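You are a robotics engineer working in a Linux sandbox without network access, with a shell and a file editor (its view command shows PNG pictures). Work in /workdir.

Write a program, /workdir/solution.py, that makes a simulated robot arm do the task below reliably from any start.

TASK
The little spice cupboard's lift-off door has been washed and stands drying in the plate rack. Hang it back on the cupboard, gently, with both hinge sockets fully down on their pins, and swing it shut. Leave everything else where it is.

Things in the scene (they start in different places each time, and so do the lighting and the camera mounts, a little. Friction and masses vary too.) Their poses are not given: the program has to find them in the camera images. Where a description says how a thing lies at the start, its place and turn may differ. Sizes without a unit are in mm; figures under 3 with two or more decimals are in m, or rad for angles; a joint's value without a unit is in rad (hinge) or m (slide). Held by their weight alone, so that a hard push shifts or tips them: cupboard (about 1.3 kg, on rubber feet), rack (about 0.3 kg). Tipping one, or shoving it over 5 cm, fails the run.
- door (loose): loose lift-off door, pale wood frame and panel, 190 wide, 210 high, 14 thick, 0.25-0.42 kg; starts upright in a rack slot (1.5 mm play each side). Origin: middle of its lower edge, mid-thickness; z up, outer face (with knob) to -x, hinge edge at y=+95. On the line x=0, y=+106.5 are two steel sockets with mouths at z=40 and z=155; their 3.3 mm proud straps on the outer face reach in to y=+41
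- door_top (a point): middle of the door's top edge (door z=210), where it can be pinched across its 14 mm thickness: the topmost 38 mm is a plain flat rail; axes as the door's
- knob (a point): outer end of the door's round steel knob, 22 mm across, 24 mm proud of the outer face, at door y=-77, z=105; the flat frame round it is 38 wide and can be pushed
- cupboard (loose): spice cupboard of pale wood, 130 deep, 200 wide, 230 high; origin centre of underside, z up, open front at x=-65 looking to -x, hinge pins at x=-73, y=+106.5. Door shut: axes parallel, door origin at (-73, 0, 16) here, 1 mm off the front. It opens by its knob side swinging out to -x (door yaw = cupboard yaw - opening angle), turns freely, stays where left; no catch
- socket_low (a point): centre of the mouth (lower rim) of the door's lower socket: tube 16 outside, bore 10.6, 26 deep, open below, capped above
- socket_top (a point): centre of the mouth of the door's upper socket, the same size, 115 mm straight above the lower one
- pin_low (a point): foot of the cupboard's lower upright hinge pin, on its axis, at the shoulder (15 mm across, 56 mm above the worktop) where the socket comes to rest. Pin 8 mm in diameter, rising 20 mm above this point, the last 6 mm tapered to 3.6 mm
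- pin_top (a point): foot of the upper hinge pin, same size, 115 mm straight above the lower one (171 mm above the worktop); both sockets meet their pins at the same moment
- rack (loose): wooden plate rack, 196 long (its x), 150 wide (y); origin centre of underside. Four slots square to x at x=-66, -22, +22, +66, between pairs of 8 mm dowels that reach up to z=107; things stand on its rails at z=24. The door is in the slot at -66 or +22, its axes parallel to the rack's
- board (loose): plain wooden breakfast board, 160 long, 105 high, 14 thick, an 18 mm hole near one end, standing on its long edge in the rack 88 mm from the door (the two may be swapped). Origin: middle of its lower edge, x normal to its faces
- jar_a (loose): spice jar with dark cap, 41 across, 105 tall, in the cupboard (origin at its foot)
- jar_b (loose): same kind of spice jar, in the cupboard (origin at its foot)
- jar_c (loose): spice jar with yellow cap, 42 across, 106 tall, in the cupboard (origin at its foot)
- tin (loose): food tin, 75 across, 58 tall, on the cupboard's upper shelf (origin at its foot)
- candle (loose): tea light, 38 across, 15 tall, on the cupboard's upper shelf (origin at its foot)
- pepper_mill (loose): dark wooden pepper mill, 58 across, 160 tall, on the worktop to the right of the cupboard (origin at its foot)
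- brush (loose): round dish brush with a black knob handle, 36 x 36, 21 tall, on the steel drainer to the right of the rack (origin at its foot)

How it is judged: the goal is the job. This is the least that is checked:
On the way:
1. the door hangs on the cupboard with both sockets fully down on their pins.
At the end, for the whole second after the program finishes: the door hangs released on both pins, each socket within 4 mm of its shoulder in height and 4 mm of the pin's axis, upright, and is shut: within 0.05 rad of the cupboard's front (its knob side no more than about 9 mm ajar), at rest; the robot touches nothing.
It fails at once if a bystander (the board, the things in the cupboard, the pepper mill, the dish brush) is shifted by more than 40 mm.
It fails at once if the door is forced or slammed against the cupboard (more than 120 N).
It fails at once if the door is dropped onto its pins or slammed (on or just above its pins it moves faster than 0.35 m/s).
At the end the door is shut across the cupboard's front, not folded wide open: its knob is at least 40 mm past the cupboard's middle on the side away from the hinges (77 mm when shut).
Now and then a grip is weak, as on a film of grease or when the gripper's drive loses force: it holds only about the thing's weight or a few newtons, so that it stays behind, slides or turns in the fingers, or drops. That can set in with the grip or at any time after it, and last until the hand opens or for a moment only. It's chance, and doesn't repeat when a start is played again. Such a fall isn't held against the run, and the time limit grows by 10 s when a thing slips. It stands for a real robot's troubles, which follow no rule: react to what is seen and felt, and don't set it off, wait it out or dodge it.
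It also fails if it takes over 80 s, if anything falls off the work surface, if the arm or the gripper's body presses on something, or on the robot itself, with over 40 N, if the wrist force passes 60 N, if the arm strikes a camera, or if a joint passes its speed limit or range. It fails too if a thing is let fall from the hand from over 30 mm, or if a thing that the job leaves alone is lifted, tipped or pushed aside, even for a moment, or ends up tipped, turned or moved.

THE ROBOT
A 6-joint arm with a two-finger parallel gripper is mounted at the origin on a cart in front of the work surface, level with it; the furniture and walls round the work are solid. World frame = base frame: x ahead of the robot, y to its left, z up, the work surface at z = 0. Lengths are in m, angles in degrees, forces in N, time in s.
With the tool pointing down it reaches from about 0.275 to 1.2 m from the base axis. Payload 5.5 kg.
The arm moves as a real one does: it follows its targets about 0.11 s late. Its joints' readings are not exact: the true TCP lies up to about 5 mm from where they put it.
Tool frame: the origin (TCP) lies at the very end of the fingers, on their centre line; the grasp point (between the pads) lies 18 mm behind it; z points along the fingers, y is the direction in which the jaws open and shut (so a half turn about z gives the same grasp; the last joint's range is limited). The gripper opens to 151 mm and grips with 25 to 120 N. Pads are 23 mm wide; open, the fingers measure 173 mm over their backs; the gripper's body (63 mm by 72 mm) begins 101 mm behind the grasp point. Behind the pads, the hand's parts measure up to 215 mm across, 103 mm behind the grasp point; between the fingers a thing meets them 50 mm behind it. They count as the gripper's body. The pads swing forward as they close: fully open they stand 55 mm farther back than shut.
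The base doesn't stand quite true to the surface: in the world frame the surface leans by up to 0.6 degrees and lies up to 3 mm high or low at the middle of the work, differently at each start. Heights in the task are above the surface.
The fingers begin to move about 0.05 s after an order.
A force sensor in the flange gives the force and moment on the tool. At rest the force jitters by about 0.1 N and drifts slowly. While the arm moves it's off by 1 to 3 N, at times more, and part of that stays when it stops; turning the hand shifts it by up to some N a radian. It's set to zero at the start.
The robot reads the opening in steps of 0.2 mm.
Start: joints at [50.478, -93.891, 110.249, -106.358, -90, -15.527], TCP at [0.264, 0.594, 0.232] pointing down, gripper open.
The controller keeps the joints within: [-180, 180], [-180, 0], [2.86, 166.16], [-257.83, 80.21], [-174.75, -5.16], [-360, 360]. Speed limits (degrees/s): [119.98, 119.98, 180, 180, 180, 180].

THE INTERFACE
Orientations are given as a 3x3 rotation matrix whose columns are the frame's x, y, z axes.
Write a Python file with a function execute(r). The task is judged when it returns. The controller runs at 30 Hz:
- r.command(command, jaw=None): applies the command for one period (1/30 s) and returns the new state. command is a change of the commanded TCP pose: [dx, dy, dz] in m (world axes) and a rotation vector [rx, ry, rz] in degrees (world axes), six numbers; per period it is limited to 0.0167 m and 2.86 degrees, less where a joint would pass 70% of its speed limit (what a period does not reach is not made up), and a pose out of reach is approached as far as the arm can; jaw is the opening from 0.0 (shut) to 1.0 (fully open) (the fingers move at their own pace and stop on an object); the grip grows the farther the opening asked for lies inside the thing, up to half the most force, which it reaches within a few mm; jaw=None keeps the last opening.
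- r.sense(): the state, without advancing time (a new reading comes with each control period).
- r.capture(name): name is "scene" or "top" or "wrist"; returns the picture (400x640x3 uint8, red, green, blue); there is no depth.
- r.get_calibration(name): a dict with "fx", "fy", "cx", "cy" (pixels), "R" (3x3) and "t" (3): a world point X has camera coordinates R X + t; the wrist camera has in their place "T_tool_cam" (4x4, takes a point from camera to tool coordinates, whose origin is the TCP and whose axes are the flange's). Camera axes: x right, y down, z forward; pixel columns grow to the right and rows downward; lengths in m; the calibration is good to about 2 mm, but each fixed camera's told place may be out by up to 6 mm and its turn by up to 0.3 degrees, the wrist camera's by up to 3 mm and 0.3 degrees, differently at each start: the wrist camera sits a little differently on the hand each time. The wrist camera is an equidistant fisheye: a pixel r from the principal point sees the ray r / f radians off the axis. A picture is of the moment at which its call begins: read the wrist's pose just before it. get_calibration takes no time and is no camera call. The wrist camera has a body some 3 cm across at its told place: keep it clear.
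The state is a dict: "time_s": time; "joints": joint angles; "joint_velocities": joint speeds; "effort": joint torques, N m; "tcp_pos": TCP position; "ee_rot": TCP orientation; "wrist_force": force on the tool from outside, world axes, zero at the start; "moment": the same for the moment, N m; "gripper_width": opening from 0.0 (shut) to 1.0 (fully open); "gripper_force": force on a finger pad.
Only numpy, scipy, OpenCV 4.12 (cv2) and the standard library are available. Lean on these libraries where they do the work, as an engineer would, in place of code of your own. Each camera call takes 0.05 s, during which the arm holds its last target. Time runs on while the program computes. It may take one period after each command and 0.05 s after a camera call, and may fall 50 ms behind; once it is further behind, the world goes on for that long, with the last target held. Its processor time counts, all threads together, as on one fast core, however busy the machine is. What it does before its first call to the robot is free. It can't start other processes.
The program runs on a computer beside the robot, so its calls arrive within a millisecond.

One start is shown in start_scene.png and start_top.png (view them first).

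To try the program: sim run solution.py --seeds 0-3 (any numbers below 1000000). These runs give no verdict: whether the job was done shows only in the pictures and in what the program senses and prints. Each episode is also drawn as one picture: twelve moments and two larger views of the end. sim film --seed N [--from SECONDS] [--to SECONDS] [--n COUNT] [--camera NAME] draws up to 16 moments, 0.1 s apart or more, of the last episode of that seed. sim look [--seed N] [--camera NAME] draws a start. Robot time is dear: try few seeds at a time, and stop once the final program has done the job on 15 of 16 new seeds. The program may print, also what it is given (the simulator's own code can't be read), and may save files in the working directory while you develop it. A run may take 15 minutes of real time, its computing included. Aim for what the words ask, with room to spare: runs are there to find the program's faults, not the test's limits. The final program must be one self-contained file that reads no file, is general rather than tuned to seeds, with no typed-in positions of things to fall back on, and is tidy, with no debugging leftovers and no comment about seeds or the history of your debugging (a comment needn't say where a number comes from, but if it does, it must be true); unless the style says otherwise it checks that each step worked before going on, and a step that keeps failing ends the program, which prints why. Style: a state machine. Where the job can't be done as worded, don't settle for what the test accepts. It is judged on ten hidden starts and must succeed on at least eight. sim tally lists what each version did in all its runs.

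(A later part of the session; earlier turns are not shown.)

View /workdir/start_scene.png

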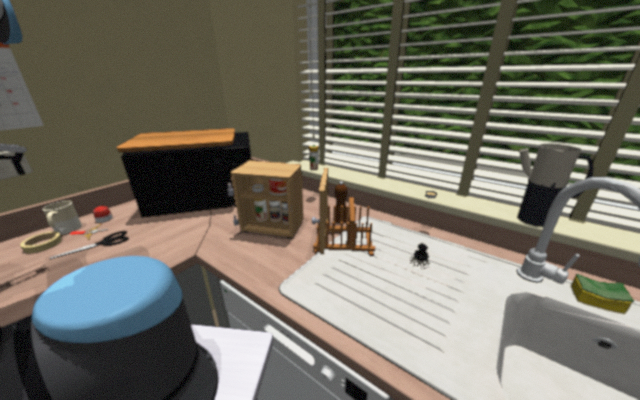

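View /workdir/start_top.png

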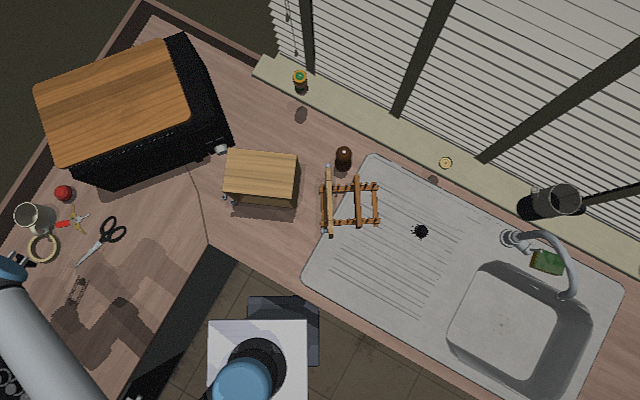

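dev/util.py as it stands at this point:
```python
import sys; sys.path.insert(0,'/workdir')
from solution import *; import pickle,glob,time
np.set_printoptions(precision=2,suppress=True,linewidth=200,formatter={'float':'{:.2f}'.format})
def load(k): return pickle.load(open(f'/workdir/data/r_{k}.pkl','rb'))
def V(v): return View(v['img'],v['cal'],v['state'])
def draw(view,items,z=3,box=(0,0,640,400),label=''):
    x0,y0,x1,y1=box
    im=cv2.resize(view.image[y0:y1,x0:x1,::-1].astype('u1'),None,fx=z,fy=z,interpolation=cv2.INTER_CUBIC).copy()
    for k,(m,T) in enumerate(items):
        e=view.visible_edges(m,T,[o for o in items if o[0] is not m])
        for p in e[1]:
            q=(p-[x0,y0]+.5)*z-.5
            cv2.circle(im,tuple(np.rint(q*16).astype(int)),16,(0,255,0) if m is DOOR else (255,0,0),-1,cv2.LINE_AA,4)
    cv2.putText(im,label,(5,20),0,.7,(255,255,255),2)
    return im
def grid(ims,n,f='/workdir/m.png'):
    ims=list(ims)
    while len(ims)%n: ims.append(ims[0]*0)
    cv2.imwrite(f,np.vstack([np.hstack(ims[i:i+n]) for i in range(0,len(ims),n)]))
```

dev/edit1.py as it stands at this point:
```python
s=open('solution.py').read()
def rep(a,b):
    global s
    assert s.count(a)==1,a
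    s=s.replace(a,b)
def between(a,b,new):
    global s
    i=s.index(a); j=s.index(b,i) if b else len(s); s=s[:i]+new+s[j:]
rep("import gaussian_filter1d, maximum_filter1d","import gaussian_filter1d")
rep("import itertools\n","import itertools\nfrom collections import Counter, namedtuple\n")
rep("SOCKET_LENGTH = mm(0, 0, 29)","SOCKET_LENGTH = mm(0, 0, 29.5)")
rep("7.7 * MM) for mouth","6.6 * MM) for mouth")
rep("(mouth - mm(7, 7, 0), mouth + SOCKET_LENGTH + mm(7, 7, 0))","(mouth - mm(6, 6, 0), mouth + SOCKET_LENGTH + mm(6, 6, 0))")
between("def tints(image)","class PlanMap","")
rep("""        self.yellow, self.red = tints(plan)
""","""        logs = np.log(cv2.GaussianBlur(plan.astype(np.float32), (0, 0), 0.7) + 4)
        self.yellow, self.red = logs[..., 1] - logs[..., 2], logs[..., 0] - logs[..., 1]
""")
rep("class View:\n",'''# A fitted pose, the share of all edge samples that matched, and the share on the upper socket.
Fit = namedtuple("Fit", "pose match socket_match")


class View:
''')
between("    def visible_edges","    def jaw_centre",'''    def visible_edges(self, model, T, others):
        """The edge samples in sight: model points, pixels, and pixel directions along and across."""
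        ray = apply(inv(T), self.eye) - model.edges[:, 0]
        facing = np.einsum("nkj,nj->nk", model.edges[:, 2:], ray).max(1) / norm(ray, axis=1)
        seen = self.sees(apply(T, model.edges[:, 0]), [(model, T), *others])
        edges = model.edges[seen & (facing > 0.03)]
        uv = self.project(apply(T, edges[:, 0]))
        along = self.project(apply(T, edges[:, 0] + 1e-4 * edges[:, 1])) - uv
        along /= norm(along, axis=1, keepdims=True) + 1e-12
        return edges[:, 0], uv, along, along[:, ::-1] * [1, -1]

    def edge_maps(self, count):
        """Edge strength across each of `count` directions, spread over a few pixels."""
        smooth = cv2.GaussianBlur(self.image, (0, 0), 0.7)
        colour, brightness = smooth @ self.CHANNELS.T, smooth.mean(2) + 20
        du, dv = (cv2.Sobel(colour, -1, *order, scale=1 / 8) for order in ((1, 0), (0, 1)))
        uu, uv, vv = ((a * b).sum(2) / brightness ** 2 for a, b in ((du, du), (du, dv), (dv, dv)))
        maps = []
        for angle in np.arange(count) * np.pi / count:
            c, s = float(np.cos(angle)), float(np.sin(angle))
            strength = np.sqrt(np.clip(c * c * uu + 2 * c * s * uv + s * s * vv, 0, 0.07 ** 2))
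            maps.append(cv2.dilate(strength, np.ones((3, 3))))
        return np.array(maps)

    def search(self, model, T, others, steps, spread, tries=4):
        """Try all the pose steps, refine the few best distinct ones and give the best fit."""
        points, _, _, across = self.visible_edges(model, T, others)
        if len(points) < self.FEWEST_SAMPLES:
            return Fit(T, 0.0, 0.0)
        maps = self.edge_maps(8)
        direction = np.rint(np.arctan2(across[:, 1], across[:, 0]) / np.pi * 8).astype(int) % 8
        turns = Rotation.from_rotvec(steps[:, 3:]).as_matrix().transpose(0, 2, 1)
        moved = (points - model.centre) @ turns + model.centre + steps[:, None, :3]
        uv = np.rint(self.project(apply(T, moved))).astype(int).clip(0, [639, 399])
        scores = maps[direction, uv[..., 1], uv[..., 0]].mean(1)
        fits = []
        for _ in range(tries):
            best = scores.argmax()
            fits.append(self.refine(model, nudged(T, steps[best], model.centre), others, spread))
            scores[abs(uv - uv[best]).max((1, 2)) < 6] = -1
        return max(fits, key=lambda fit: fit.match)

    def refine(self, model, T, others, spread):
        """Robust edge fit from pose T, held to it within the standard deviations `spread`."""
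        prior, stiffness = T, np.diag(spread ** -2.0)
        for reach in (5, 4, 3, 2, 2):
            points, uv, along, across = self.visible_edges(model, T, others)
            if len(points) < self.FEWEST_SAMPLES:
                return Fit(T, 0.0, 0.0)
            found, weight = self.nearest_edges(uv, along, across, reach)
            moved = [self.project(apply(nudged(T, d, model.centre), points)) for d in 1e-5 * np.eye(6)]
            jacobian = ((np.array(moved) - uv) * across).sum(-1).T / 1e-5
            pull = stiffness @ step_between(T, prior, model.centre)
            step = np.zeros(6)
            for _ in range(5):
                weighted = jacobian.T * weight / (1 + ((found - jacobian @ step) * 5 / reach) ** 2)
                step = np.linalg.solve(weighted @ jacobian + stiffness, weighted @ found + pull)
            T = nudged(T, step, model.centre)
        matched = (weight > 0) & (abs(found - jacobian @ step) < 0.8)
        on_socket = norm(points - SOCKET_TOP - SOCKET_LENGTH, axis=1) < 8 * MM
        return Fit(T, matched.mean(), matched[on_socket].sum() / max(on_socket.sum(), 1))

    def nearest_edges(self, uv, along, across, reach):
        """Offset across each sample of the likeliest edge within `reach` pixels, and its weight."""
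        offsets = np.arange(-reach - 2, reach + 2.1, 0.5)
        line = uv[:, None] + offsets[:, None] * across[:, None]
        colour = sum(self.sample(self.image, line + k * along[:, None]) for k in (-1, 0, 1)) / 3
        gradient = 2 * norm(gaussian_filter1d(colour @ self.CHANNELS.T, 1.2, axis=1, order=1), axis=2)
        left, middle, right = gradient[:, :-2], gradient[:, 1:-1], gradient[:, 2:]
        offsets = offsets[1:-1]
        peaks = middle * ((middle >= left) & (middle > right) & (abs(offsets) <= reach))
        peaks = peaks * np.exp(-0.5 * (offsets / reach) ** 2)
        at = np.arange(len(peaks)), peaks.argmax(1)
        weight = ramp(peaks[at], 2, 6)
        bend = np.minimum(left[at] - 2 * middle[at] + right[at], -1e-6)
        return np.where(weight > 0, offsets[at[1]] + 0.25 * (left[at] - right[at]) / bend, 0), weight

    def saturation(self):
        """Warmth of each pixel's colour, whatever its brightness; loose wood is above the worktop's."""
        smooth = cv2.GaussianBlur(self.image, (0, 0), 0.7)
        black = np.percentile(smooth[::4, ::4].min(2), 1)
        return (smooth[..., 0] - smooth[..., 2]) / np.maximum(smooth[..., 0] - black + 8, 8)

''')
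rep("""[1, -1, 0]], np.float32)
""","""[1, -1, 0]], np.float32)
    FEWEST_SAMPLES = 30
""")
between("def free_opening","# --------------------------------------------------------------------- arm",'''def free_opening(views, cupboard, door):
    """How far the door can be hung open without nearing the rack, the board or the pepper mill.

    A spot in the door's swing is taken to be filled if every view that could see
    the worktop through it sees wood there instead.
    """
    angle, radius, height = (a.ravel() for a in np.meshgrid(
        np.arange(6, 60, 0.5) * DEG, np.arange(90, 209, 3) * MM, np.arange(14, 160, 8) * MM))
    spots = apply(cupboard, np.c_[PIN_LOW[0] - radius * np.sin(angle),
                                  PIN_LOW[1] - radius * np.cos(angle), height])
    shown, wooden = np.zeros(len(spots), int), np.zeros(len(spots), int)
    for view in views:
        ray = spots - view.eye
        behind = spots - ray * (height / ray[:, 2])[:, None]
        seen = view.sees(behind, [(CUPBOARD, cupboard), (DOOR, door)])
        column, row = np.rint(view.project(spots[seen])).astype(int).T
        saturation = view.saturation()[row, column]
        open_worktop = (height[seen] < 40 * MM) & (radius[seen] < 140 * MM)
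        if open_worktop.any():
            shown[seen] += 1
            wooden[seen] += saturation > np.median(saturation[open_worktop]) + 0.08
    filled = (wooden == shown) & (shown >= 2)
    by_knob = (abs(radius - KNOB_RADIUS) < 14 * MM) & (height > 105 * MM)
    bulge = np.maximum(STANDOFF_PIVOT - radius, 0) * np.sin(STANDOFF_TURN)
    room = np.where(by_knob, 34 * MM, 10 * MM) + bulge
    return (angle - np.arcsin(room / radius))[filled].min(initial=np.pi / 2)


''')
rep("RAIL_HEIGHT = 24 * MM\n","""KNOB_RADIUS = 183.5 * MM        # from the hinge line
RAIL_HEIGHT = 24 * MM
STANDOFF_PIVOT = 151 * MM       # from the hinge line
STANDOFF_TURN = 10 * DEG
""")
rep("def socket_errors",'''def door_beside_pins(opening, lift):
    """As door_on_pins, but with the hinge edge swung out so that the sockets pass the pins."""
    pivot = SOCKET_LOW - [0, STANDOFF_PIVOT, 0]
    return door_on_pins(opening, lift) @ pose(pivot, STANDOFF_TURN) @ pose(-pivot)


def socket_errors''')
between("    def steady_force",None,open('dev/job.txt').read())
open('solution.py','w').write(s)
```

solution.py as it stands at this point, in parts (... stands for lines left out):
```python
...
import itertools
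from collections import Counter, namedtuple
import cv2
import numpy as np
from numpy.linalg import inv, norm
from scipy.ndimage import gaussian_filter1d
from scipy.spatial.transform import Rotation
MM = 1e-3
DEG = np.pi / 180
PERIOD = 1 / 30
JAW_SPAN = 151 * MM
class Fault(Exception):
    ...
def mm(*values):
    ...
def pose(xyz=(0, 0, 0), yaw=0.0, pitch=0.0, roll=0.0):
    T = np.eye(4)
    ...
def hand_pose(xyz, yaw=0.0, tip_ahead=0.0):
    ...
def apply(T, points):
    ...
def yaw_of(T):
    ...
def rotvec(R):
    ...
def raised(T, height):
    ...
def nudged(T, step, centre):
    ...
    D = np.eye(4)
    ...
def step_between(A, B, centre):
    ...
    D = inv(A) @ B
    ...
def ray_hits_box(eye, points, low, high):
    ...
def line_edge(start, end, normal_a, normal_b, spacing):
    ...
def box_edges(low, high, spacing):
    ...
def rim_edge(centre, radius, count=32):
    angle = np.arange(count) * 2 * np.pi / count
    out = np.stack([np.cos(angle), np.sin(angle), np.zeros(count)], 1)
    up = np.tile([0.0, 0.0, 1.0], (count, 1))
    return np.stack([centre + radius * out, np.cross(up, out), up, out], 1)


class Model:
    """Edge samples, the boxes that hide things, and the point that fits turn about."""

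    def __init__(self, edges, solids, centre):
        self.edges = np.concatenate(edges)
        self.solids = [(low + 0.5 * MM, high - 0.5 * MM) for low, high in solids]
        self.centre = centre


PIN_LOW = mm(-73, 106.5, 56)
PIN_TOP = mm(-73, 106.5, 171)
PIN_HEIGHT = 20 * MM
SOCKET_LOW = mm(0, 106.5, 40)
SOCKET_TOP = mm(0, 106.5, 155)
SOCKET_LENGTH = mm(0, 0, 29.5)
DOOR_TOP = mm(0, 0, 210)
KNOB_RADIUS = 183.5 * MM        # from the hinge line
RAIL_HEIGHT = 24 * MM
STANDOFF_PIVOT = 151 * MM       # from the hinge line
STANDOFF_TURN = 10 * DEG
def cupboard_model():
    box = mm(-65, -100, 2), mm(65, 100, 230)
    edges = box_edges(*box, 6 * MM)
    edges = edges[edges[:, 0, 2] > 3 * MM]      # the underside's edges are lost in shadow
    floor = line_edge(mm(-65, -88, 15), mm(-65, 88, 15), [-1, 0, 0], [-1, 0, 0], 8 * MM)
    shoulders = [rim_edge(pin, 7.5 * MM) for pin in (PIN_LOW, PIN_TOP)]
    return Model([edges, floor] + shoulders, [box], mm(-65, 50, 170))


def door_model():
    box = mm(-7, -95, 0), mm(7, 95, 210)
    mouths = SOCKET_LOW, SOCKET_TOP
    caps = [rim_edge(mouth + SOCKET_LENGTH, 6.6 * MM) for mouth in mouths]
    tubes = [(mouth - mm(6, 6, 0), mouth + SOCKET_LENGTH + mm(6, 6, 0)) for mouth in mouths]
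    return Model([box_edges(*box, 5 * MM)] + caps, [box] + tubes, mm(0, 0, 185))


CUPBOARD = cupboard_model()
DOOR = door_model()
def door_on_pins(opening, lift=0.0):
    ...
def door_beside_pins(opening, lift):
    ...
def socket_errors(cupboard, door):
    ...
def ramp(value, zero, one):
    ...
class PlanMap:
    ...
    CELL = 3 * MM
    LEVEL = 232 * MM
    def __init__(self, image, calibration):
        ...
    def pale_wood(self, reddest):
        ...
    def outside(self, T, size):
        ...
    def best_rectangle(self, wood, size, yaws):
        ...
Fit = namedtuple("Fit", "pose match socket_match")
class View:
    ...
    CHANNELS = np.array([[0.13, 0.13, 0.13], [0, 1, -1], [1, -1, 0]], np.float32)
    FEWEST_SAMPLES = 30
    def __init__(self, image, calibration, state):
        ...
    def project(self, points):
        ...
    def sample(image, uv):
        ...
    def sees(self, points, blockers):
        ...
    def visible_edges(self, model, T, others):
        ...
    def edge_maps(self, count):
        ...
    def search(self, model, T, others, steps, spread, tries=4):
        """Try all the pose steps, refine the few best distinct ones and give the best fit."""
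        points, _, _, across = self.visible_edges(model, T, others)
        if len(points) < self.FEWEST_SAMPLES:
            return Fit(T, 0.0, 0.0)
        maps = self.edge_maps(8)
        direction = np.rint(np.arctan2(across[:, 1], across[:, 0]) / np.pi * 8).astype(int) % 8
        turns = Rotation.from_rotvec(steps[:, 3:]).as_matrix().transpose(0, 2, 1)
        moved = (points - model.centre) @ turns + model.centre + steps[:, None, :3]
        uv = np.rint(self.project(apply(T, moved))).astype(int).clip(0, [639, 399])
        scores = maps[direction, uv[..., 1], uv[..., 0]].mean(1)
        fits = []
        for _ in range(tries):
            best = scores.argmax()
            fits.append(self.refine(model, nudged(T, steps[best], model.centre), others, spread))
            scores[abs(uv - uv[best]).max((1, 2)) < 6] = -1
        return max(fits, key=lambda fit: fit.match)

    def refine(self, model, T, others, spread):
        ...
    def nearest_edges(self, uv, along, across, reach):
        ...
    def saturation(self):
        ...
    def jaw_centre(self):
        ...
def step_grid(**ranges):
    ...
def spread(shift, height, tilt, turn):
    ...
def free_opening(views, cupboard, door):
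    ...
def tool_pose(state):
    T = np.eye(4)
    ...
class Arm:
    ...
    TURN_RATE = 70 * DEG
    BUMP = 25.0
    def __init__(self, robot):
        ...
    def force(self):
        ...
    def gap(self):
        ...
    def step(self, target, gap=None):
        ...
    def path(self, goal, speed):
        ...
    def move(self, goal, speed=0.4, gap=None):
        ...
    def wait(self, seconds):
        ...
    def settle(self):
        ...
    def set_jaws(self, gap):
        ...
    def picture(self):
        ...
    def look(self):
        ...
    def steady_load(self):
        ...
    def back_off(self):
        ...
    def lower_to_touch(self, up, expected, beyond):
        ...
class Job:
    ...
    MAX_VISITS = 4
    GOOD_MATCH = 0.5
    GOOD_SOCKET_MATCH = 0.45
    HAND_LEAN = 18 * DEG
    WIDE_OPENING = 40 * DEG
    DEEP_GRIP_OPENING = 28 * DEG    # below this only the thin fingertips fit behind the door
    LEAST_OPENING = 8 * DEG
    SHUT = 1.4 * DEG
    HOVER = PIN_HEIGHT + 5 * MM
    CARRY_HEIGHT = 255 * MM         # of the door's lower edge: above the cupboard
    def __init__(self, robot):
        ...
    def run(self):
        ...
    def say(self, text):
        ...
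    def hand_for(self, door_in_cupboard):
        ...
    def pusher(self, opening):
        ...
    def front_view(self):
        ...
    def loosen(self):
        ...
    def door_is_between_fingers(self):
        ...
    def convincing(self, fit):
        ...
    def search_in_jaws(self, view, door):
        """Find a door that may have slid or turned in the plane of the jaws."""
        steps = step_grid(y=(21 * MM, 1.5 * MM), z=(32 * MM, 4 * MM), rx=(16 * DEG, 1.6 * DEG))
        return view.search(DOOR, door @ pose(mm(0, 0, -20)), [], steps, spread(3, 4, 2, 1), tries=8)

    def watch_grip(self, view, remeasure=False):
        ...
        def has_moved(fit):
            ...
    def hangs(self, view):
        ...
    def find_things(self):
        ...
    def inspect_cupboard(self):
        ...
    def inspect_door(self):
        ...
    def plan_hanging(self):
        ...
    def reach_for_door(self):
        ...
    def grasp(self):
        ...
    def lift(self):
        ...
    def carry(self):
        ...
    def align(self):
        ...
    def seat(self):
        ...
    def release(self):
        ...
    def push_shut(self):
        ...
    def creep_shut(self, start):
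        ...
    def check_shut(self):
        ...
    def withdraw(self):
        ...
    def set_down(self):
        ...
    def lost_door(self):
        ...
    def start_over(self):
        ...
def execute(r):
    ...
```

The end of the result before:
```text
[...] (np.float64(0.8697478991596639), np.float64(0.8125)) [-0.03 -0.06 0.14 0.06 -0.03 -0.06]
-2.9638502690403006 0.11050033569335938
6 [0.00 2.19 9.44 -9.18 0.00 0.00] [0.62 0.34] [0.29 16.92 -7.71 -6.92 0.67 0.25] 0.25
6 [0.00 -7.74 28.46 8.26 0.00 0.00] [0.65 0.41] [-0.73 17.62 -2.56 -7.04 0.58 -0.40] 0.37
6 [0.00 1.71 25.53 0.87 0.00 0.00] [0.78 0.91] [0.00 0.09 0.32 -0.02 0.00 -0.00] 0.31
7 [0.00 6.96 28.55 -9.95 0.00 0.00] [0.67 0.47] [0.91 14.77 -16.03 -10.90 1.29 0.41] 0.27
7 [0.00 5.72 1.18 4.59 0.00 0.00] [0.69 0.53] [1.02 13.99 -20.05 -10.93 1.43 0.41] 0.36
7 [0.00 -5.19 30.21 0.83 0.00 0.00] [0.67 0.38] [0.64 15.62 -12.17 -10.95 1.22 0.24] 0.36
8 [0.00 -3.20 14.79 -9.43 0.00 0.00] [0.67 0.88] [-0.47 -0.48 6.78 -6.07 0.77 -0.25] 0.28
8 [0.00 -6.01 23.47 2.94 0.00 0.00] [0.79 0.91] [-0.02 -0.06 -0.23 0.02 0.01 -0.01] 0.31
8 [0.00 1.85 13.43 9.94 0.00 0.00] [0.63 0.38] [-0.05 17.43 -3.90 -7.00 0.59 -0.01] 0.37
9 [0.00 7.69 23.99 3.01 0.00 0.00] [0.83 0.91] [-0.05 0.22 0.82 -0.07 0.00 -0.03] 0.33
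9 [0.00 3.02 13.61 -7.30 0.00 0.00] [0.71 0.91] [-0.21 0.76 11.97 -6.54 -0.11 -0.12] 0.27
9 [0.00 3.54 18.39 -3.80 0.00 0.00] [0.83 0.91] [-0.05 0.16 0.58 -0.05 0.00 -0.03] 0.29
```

```bash
cd /workdir; cat > dev/edit2.py <<'E'
exec(open('dev/edit1.py').read().split('rep("import gaussian')[0])
rep('''    """Edge samples, the boxes that hide things, and the point that fits turn about."""

    def __init__(self, edges, solids, centre):
''','''    """Edge samples, boxes that hide things, the point that fits turn about, and telltale spots."""

    def __init__(self, edges, solids, centre, wood, steel):
''')
rep("""        self.centre = centre
""","""        self.centre = centre
        self.spots = np.array(wood + steel)
        self.spot_is_wood = np.arange(len(self.spots)) < len(wood)
""")
rep("""    return Model([edges, floor] + shoulders, [box], mm(-65, 50, 170))
""","""    corners = [mm(x, y, 230) for x in (-60, 40) for y in (-95, 95)]
    return Model([edges, floor] + shoulders, [box], mm(-65, 50, 170), corners, [])
""")
rep("""    return Model([box_edges(*box, 5 * MM)] + caps, [box] + tubes, mm(0, 0, 185))
""","""    rail = [mm(0, y, 210) for y in (93, 88, 80, 70)]
    cap = [SOCKET_TOP + SOCKET_LENGTH + mm(0, y, 0) for y in (-5, -2, 2, 5)]
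    return Model([box_edges(*box, 5 * MM)] + caps, [box] + tubes, mm(0, 0, 185), rail, cap)
""")
between("        moved = (points - model.centre) @ turns","        fits = []","""
        def pixels(local):
            moved = (local - model.centre) @ turns + model.centre + steps[:, None, :3]
            return np.rint(self.project(apply(T, moved))).astype(int).clip(0, [639, 399])

        uv, spots = pixels(points), pixels(model.spots)
        wood = ramp(self.saturation()[spots[..., 1], spots[..., 0]], 0.15, 0.33)
        colours_agree = np.where(model.spot_is_wood, wood, 1 - wood).mean(1)
        scores = maps[direction, uv[..., 1], uv[..., 0]].mean(1) * colours_agree
""")
rep("step_grid(y=(21 * MM, 1.5 * MM), z=(32 * MM, 4 * MM), rx=(16 * DEG, 1.6 * DEG))","step_grid(y=(15 * MM, 1.5 * MM), z=(30 * MM, 3 * MM), rx=(12 * DEG, 1.2 * DEG))")
open('solution.py','w').write(s)
E
python3 dev/edit2.py
cat > dev/probe.py <<'E'

def _probe(self):
    arm=self.arm; rng=np.random.default_rng(1)
    arm.move(self.door @ self.grip, 0.15)
    for n in range(7):
        d=np.r_[0,rng.uniform(-5,5),rng.uniform(0,30),rng.uniform(-8,8),0,0]*spread(1,1,1,1)
        arm.move(nudged(self.door,d,DOOR.centre)@self.grip,.2); arm.look()
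Job.grasp=_probe
_fo=free_opening
def free_opening(*a):
    f=_fo(*a); print('real free',f/DEG); return 40*DEG
E
cat solution.py dev/probe.py dev/rec.py > dev/probe_run.py; sim run dev/probe_run.py --seeds 9,32,42,51
```

```text
seed 9: ran (13.13 s, 1.42 s of it while the program computed)
  peaks (forces smoothed over 0.04 s; joint_speed as a share of its limit): {'wrist_N': 3.11, 'joint_speed': 0.52}
  printed:
      0.0 s  find_things
      0.4 s  inspect_cupboard
       cup 0.9222222222222223 [-5.42 -6.71 -1.81 -0.61 0.17 0.65]
      4.9 s  inspect_door
       door (np.float64(0.8793103448275862), np.float64(0.84375)) [10.99 -4.42 -1.56 -0.21 -0.68 1.60]
      5.6 s  plan_hanging
    real free -1.8635961462412827
       free 40.0
      5.6 s  the door will be hung 40 degrees open
      5.6 s  reach_for_door
       door (np.float64(0.8128654970760234), np.float64(0.96875)) [-1.16 -0.35 -0.18 0.35 0.09 0.10]
      7.3 s  _probe
    data 693741
seed 32: ran (13.27 s, 1.38 s of it while the program computed)
  peaks (forces smoothed over 0.04 s; joint_speed as a share of its limit): {'wrist_N': 2.93, 'joint_speed': 0.39}
  printed:
      0.0 s  find_things
      0.5 s  inspect_cupboard
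       cup 0.9534883720930233 [5.99 -13.92 3.05 0.22 -0.53 -0.10]
      4.6 s  inspect_door
       door (np.float64(0.9191489361702128), np.float64(0.90625)) [18.13 -1.91 -0.11 0.20 -0.28 -1.13]
      5.6 s  plan_hanging
    real free -3.0413565447524427
       free 40.0
      5.6 s  the door will be hung 40 degrees open
      5.6 s  reach_for_door
       door (np.float64(0.73125), np.float64(0.59375)) [-1.94 0.04 -0.15 0.31 -0.03 -0.28]
      7.3 s  _probe
    data 292592
seed 42: ran (13.24 s, 1.32 s of it while the program computed)
  peaks (forces smoothed over 0.04 s; joint_speed as a share of its limit): {'wrist_N': 2.93, 'joint_speed': 0.44}
  printed:
      0.0 s  find_things
      0.4 s  inspect_cupboard
       cup 0.937037037037037 [1.23 -0.17 2.90 0.03 -0.17 -0.80]
      4.8 s  inspect_door
       door (np.float64(0.902127659574468), np.float64(0.84375)) [3.42 -1.25 -0.36 0.07 -0.04 -0.13]
      5.6 s  plan_hanging
    real free 0.9586434552475565
       free 40.0
      5.6 s  the door will be hung 40 degrees open
      5.6 s  reach_for_door
       door (np.float64(0.8), np.float64(0.84375)) [-1.98 -1.10 0.03 0.44 0.13 -0.16]
      7.3 s  _probe
    data 936939
seed 51: ran (13.53 s, 1.62 s of it while the program computed)
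  peaks (forces smoothed over 0.04 s; joint_speed as a share of its limit): {'wrist_N': 2.86, 'joint_speed': 0.48}
  printed:
      0.0 s  find_things
      0.4 s  inspect_cupboard
       cup 0.9277566539923955 [10.99 -5.22 -4.05 -0.23 -0.64 -1.79]
      5.1 s  inspect_door
       door (np.float64(0.8442622950819673), np.float64(0.84375)) [10.60 6.86 -4.86 0.55 -0.48 -0.88]
      5.8 s  plan_hanging
    real free 7.0314271090390195
       free 40.0
      5.8 s  the door will be hung 40 degrees open
      5.8 s  reach_for_door
       door (np.float64(0.7577639751552795), np.float64(0.8125)) [-1.11 -1.17 -0.48 0.26 0.16 -0.32]
      7.6 s  _probe
    data 665856
seed 9 drawn, picture: /workdir/pics/film_10_9.png
seed 32 drawn, picture: /workdir/pics/film_10_32.png
seed 42 drawn, picture: /workdir/pics/film_10_42.png
seed 51 drawn, picture: /workdir/pics/film_10_51.png
4 run
```

```bash
cd /workdir; cat > dev/t13.py <<'E'
from util import *
ims=[]
for k in sys.argv[1:]:
    vs=load(k)['views']; C=vs[5]['cupboard']; Dr=vs[5]['door']; views=[V(vs[i]) for i in(2,3,4)]
    X,Y,Z=np.meshgrid(np.arange(-60,-300,-1.5),np.arange(130,-150,-1.5),np.arange(14,160,8),indexing='ij')
    spots=apply(C,np.c_[X.ravel(),Y.ravel(),Z.ravel()]*MM); shown=0;wood=0
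    for v in views:
        ray=spots-v.eye; b=spots-ray*(Z.ravel()*MM/ray[:,2])[:,None]; seen=v.sees(b,[(CUPBOARD,C),(DOOR,Dr)])
        c,r=np.rint(v.project(spots)).astype(int).clip(0,[639,399]).T; s=v.saturation()[r,c]; shown=shown+seen; wood=wood+(seen&(s>np.median(s[seen])+.08))
        im=draw(v,[(CUPBOARD,C),(DOOR,Dr)],z=2,box=(220,20,480,260)); ims.append(im)
    f=((shown==wood)&(shown>=2)).reshape(X.shape); h=(f*Z).max(2)
    im=cv2.applyColorMap((h*1.6).astype('u1'),cv2.COLORMAP_JET); im[h==0]=0
    im=cv2.resize(im,None,fx=3,fy=3,interpolation=0); c=(int((130-106.5)*2),26)
    cv2.circle(im,c,403,(255,255,255))
    for a in(0,5,10,15,20,30,40): cv2.line(im,c,(int(c[0]+420*np.cos(a*DEG)),int(c[1]+420*np.sin(a*DEG))),(120,120,120))
    ims.append(cv2.resize(im[:480,:520],(520,480)))
grid(ims,4)
E
python3 dev/t13.py 693741 292592 936939 665856
cat > dev/t14.py <<'E'
from util import *
for k in sys.argv[1:]:
    vs=load(k)['views']
    for i in range(6,len(vs)):
        v=V(vs[i]); T=vs[i]['door']; E=v.tool@inv(vs[i]['grip'])
        t=time.time(); f=Job.search_in_jaws(None,v,E); q=v.refine(DOOR,E,[],spread(3,3,2,1))
        print(i,step_between(E,T,DOOR.centre)/spread(1,1,1,1),np.array(f[1:]),step_between(T,f.pose,DOOR.centre)/spread(1,1,1,1),round(time.time()-t,2),'quick',np.array(q[1:]))
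E
python3 dev/t14.py 693741 292592 936939 665856
```

View /workdir/m.png

```text
6 [-0.01 2.65 -28.37 5.69 0.00 -0.00] [0.89 1.00] [-0.29 -0.55 -1.07 -0.04 -0.07 0.07] 0.33 quick [0.38 0.19]
7 [0.03 -4.20 -9.49 1.24 -0.00 0.00] [0.87 0.94] [-0.62 -0.53 -0.62 -0.04 -0.00 -0.10] 0.38 quick [0.76 0.81]
8 [-0.01 -3.43 -12.29 -0.78 0.01 0.00] [0.82 0.91] [-0.64 -1.07 -3.38 0.20 0.04 -0.16] 0.34 quick [0.74 0.72]
9 [-0.02 4.44 -22.68 -0.62 0.00 0.00] [0.77 0.94] [-0.31 0.46 2.64 -0.03 0.04 -0.06] 0.33 quick [0.39 0.50]
10 [-0.01 2.91 -23.48 3.14 -0.00 -0.00] [0.88 0.91] [-0.53 -0.42 -0.73 -0.03 -0.01 -0.09] 0.34 quick [0.49 0.22]
11 [0.03 0.62 -4.01 1.56 -0.00 0.00] [0.85 0.91] [-0.72 -0.60 -0.98 -0.01 -0.03 -0.15] 0.32 quick [0.84 0.91]
12 [-0.01 2.46 -8.14 -4.00 0.01 0.01] [0.86 1.00] [-1.07 -0.23 -0.12 -0.05 0.18 -0.37] 0.3 quick [0.52 0.22]
6 [-0.02 2.65 -28.36 5.69 0.00 -0.00] [0.67 0.59] [0.02 0.21 0.83 -0.19 -0.13 0.21] 0.3 quick [0.37 0.22]
7 [0.01 -4.23 -9.47 1.23 -0.00 0.00] [0.68 0.66] [-0.10 -0.61 -1.19 -0.03 -0.14 0.21] 0.3 quick [0.57 0.53]
8 [-0.01 -3.42 -12.29 -0.78 0.01 0.00] [0.67 0.59] [-0.44 0.57 2.52 -0.20 0.02 -0.06] 0.31 quick [0.57 0.62]
9 [-0.02 4.44 -22.68 -0.62 0.00 0.00] [0.63 0.59] [-0.07 -1.57 -10.32 2.54 -0.11 0.15] 0.33 quick [0.42 0.38]
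10 [-0.01 2.95 -23.48 3.15 -0.00 -0.00] [0.59 0.81] [0.02 9.06 30.57 -1.91 -0.13 0.28] 0.44 quick [0.37 0.25]
11 [0.02 0.63 -4.01 1.56 -0.00 0.00] [0.66 0.66] [-0.11 -0.11 0.47 -0.17 -0.11 0.21] 0.3 quick [0.61 0.56]
12 [-0.01 2.44 -8.12 -4.00 0.00 0.00] [0.63 0.66] [0.36 2.75 13.32 0.69 0.32 0.20] 0.31 quick [0.44 0.25]
6 [-0.02 2.66 -28.37 5.69 0.00 -0.00] [0.76 0.84] [0.17 -0.24 0.20 -0.14 -0.16 0.25] 0.32 quick [0.41 0.16]
7 [0.01 -4.22 -9.47 1.23 -0.00 0.00] [0.76 0.91] [-0.31 -0.68 -0.66 -0.02 -0.15 -0.00] 0.31 quick [0.65 0.69]
8 [-0.02 -3.41 -12.30 -0.78 0.01 0.00] [0.75 0.84] [-0.51 -0.66 -1.29 0.22 -0.07 -0.16] 0.35 quick [0.47 0.56]
9 [-0.04 4.41 -22.69 -0.62 0.01 0.00] [0.64 0.78] [-0.04 -1.09 -8.60 2.07 0.00 0.12] 0.32 quick [0.42 0.41]
10 [-0.01 2.95 -23.48 3.14 -0.00 -0.00] [0.75 0.88] [0.12 -0.93 -2.26 0.13 -0.16 0.22] 0.36 quick [0.40 0.19]
11 [0.02 0.64 -4.00 1.56 -0.00 0.00] [0.74 0.91] [-0.35 -0.53 -0.53 0.04 -0.13 0.01] 0.33 quick [0.74 0.84]
12 [-0.01 2.46 -8.12 -4.00 0.00 0.01] [0.70 0.88] [0.17 -1.03 -8.70 1.74 -0.28 0.26] 0.3 quick [0.45 0.16]
6 [-0.01 2.65 -28.37 5.69 0.00 -0.00] [0.66 0.88] [-0.13 -1.03 4.36 -3.70 0.06 0.10] 0.35 quick [0.34 0.19]
7 [0.02 -4.20 -9.49 1.24 -0.00 0.00] [0.80 0.91] [-0.12 -0.83 -1.27 -0.06 -0.04 0.13] 0.34 quick [0.60 0.28]
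8 [-0.00 -3.43 -12.29 -0.78 0.01 0.00] [0.77 0.84] [-0.44 -0.36 -0.44 -0.09 0.01 -0.10] 0.31 quick [0.46 0.31]
9 [-0.01 4.44 -22.68 -0.62 0.00 0.00] [0.66 0.88] [-0.13 -0.23 -3.82 1.77 0.17 0.04] 0.39 quick [0.35 0.38]
10 [0.00 2.95 -23.49 3.14 -0.00 -0.00] [0.73 0.84] [-0.65 0.36 2.76 -0.40 -0.03 -0.20] 0.31 quick [0.38 0.22]
11 [0.02 0.63 -4.01 1.56 -0.00 0.00] [0.77 0.91] [-0.15 -0.76 -0.92 -0.10 -0.00 0.12] 0.32 quick [0.74 0.91]
12 [-0.00 2.44 -8.12 -4.00 0.00 0.00] [0.72 0.62] [-0.05 -0.36 -6.59 1.54 0.05 0.17] 0.31 quick [0.47 0.06]
```

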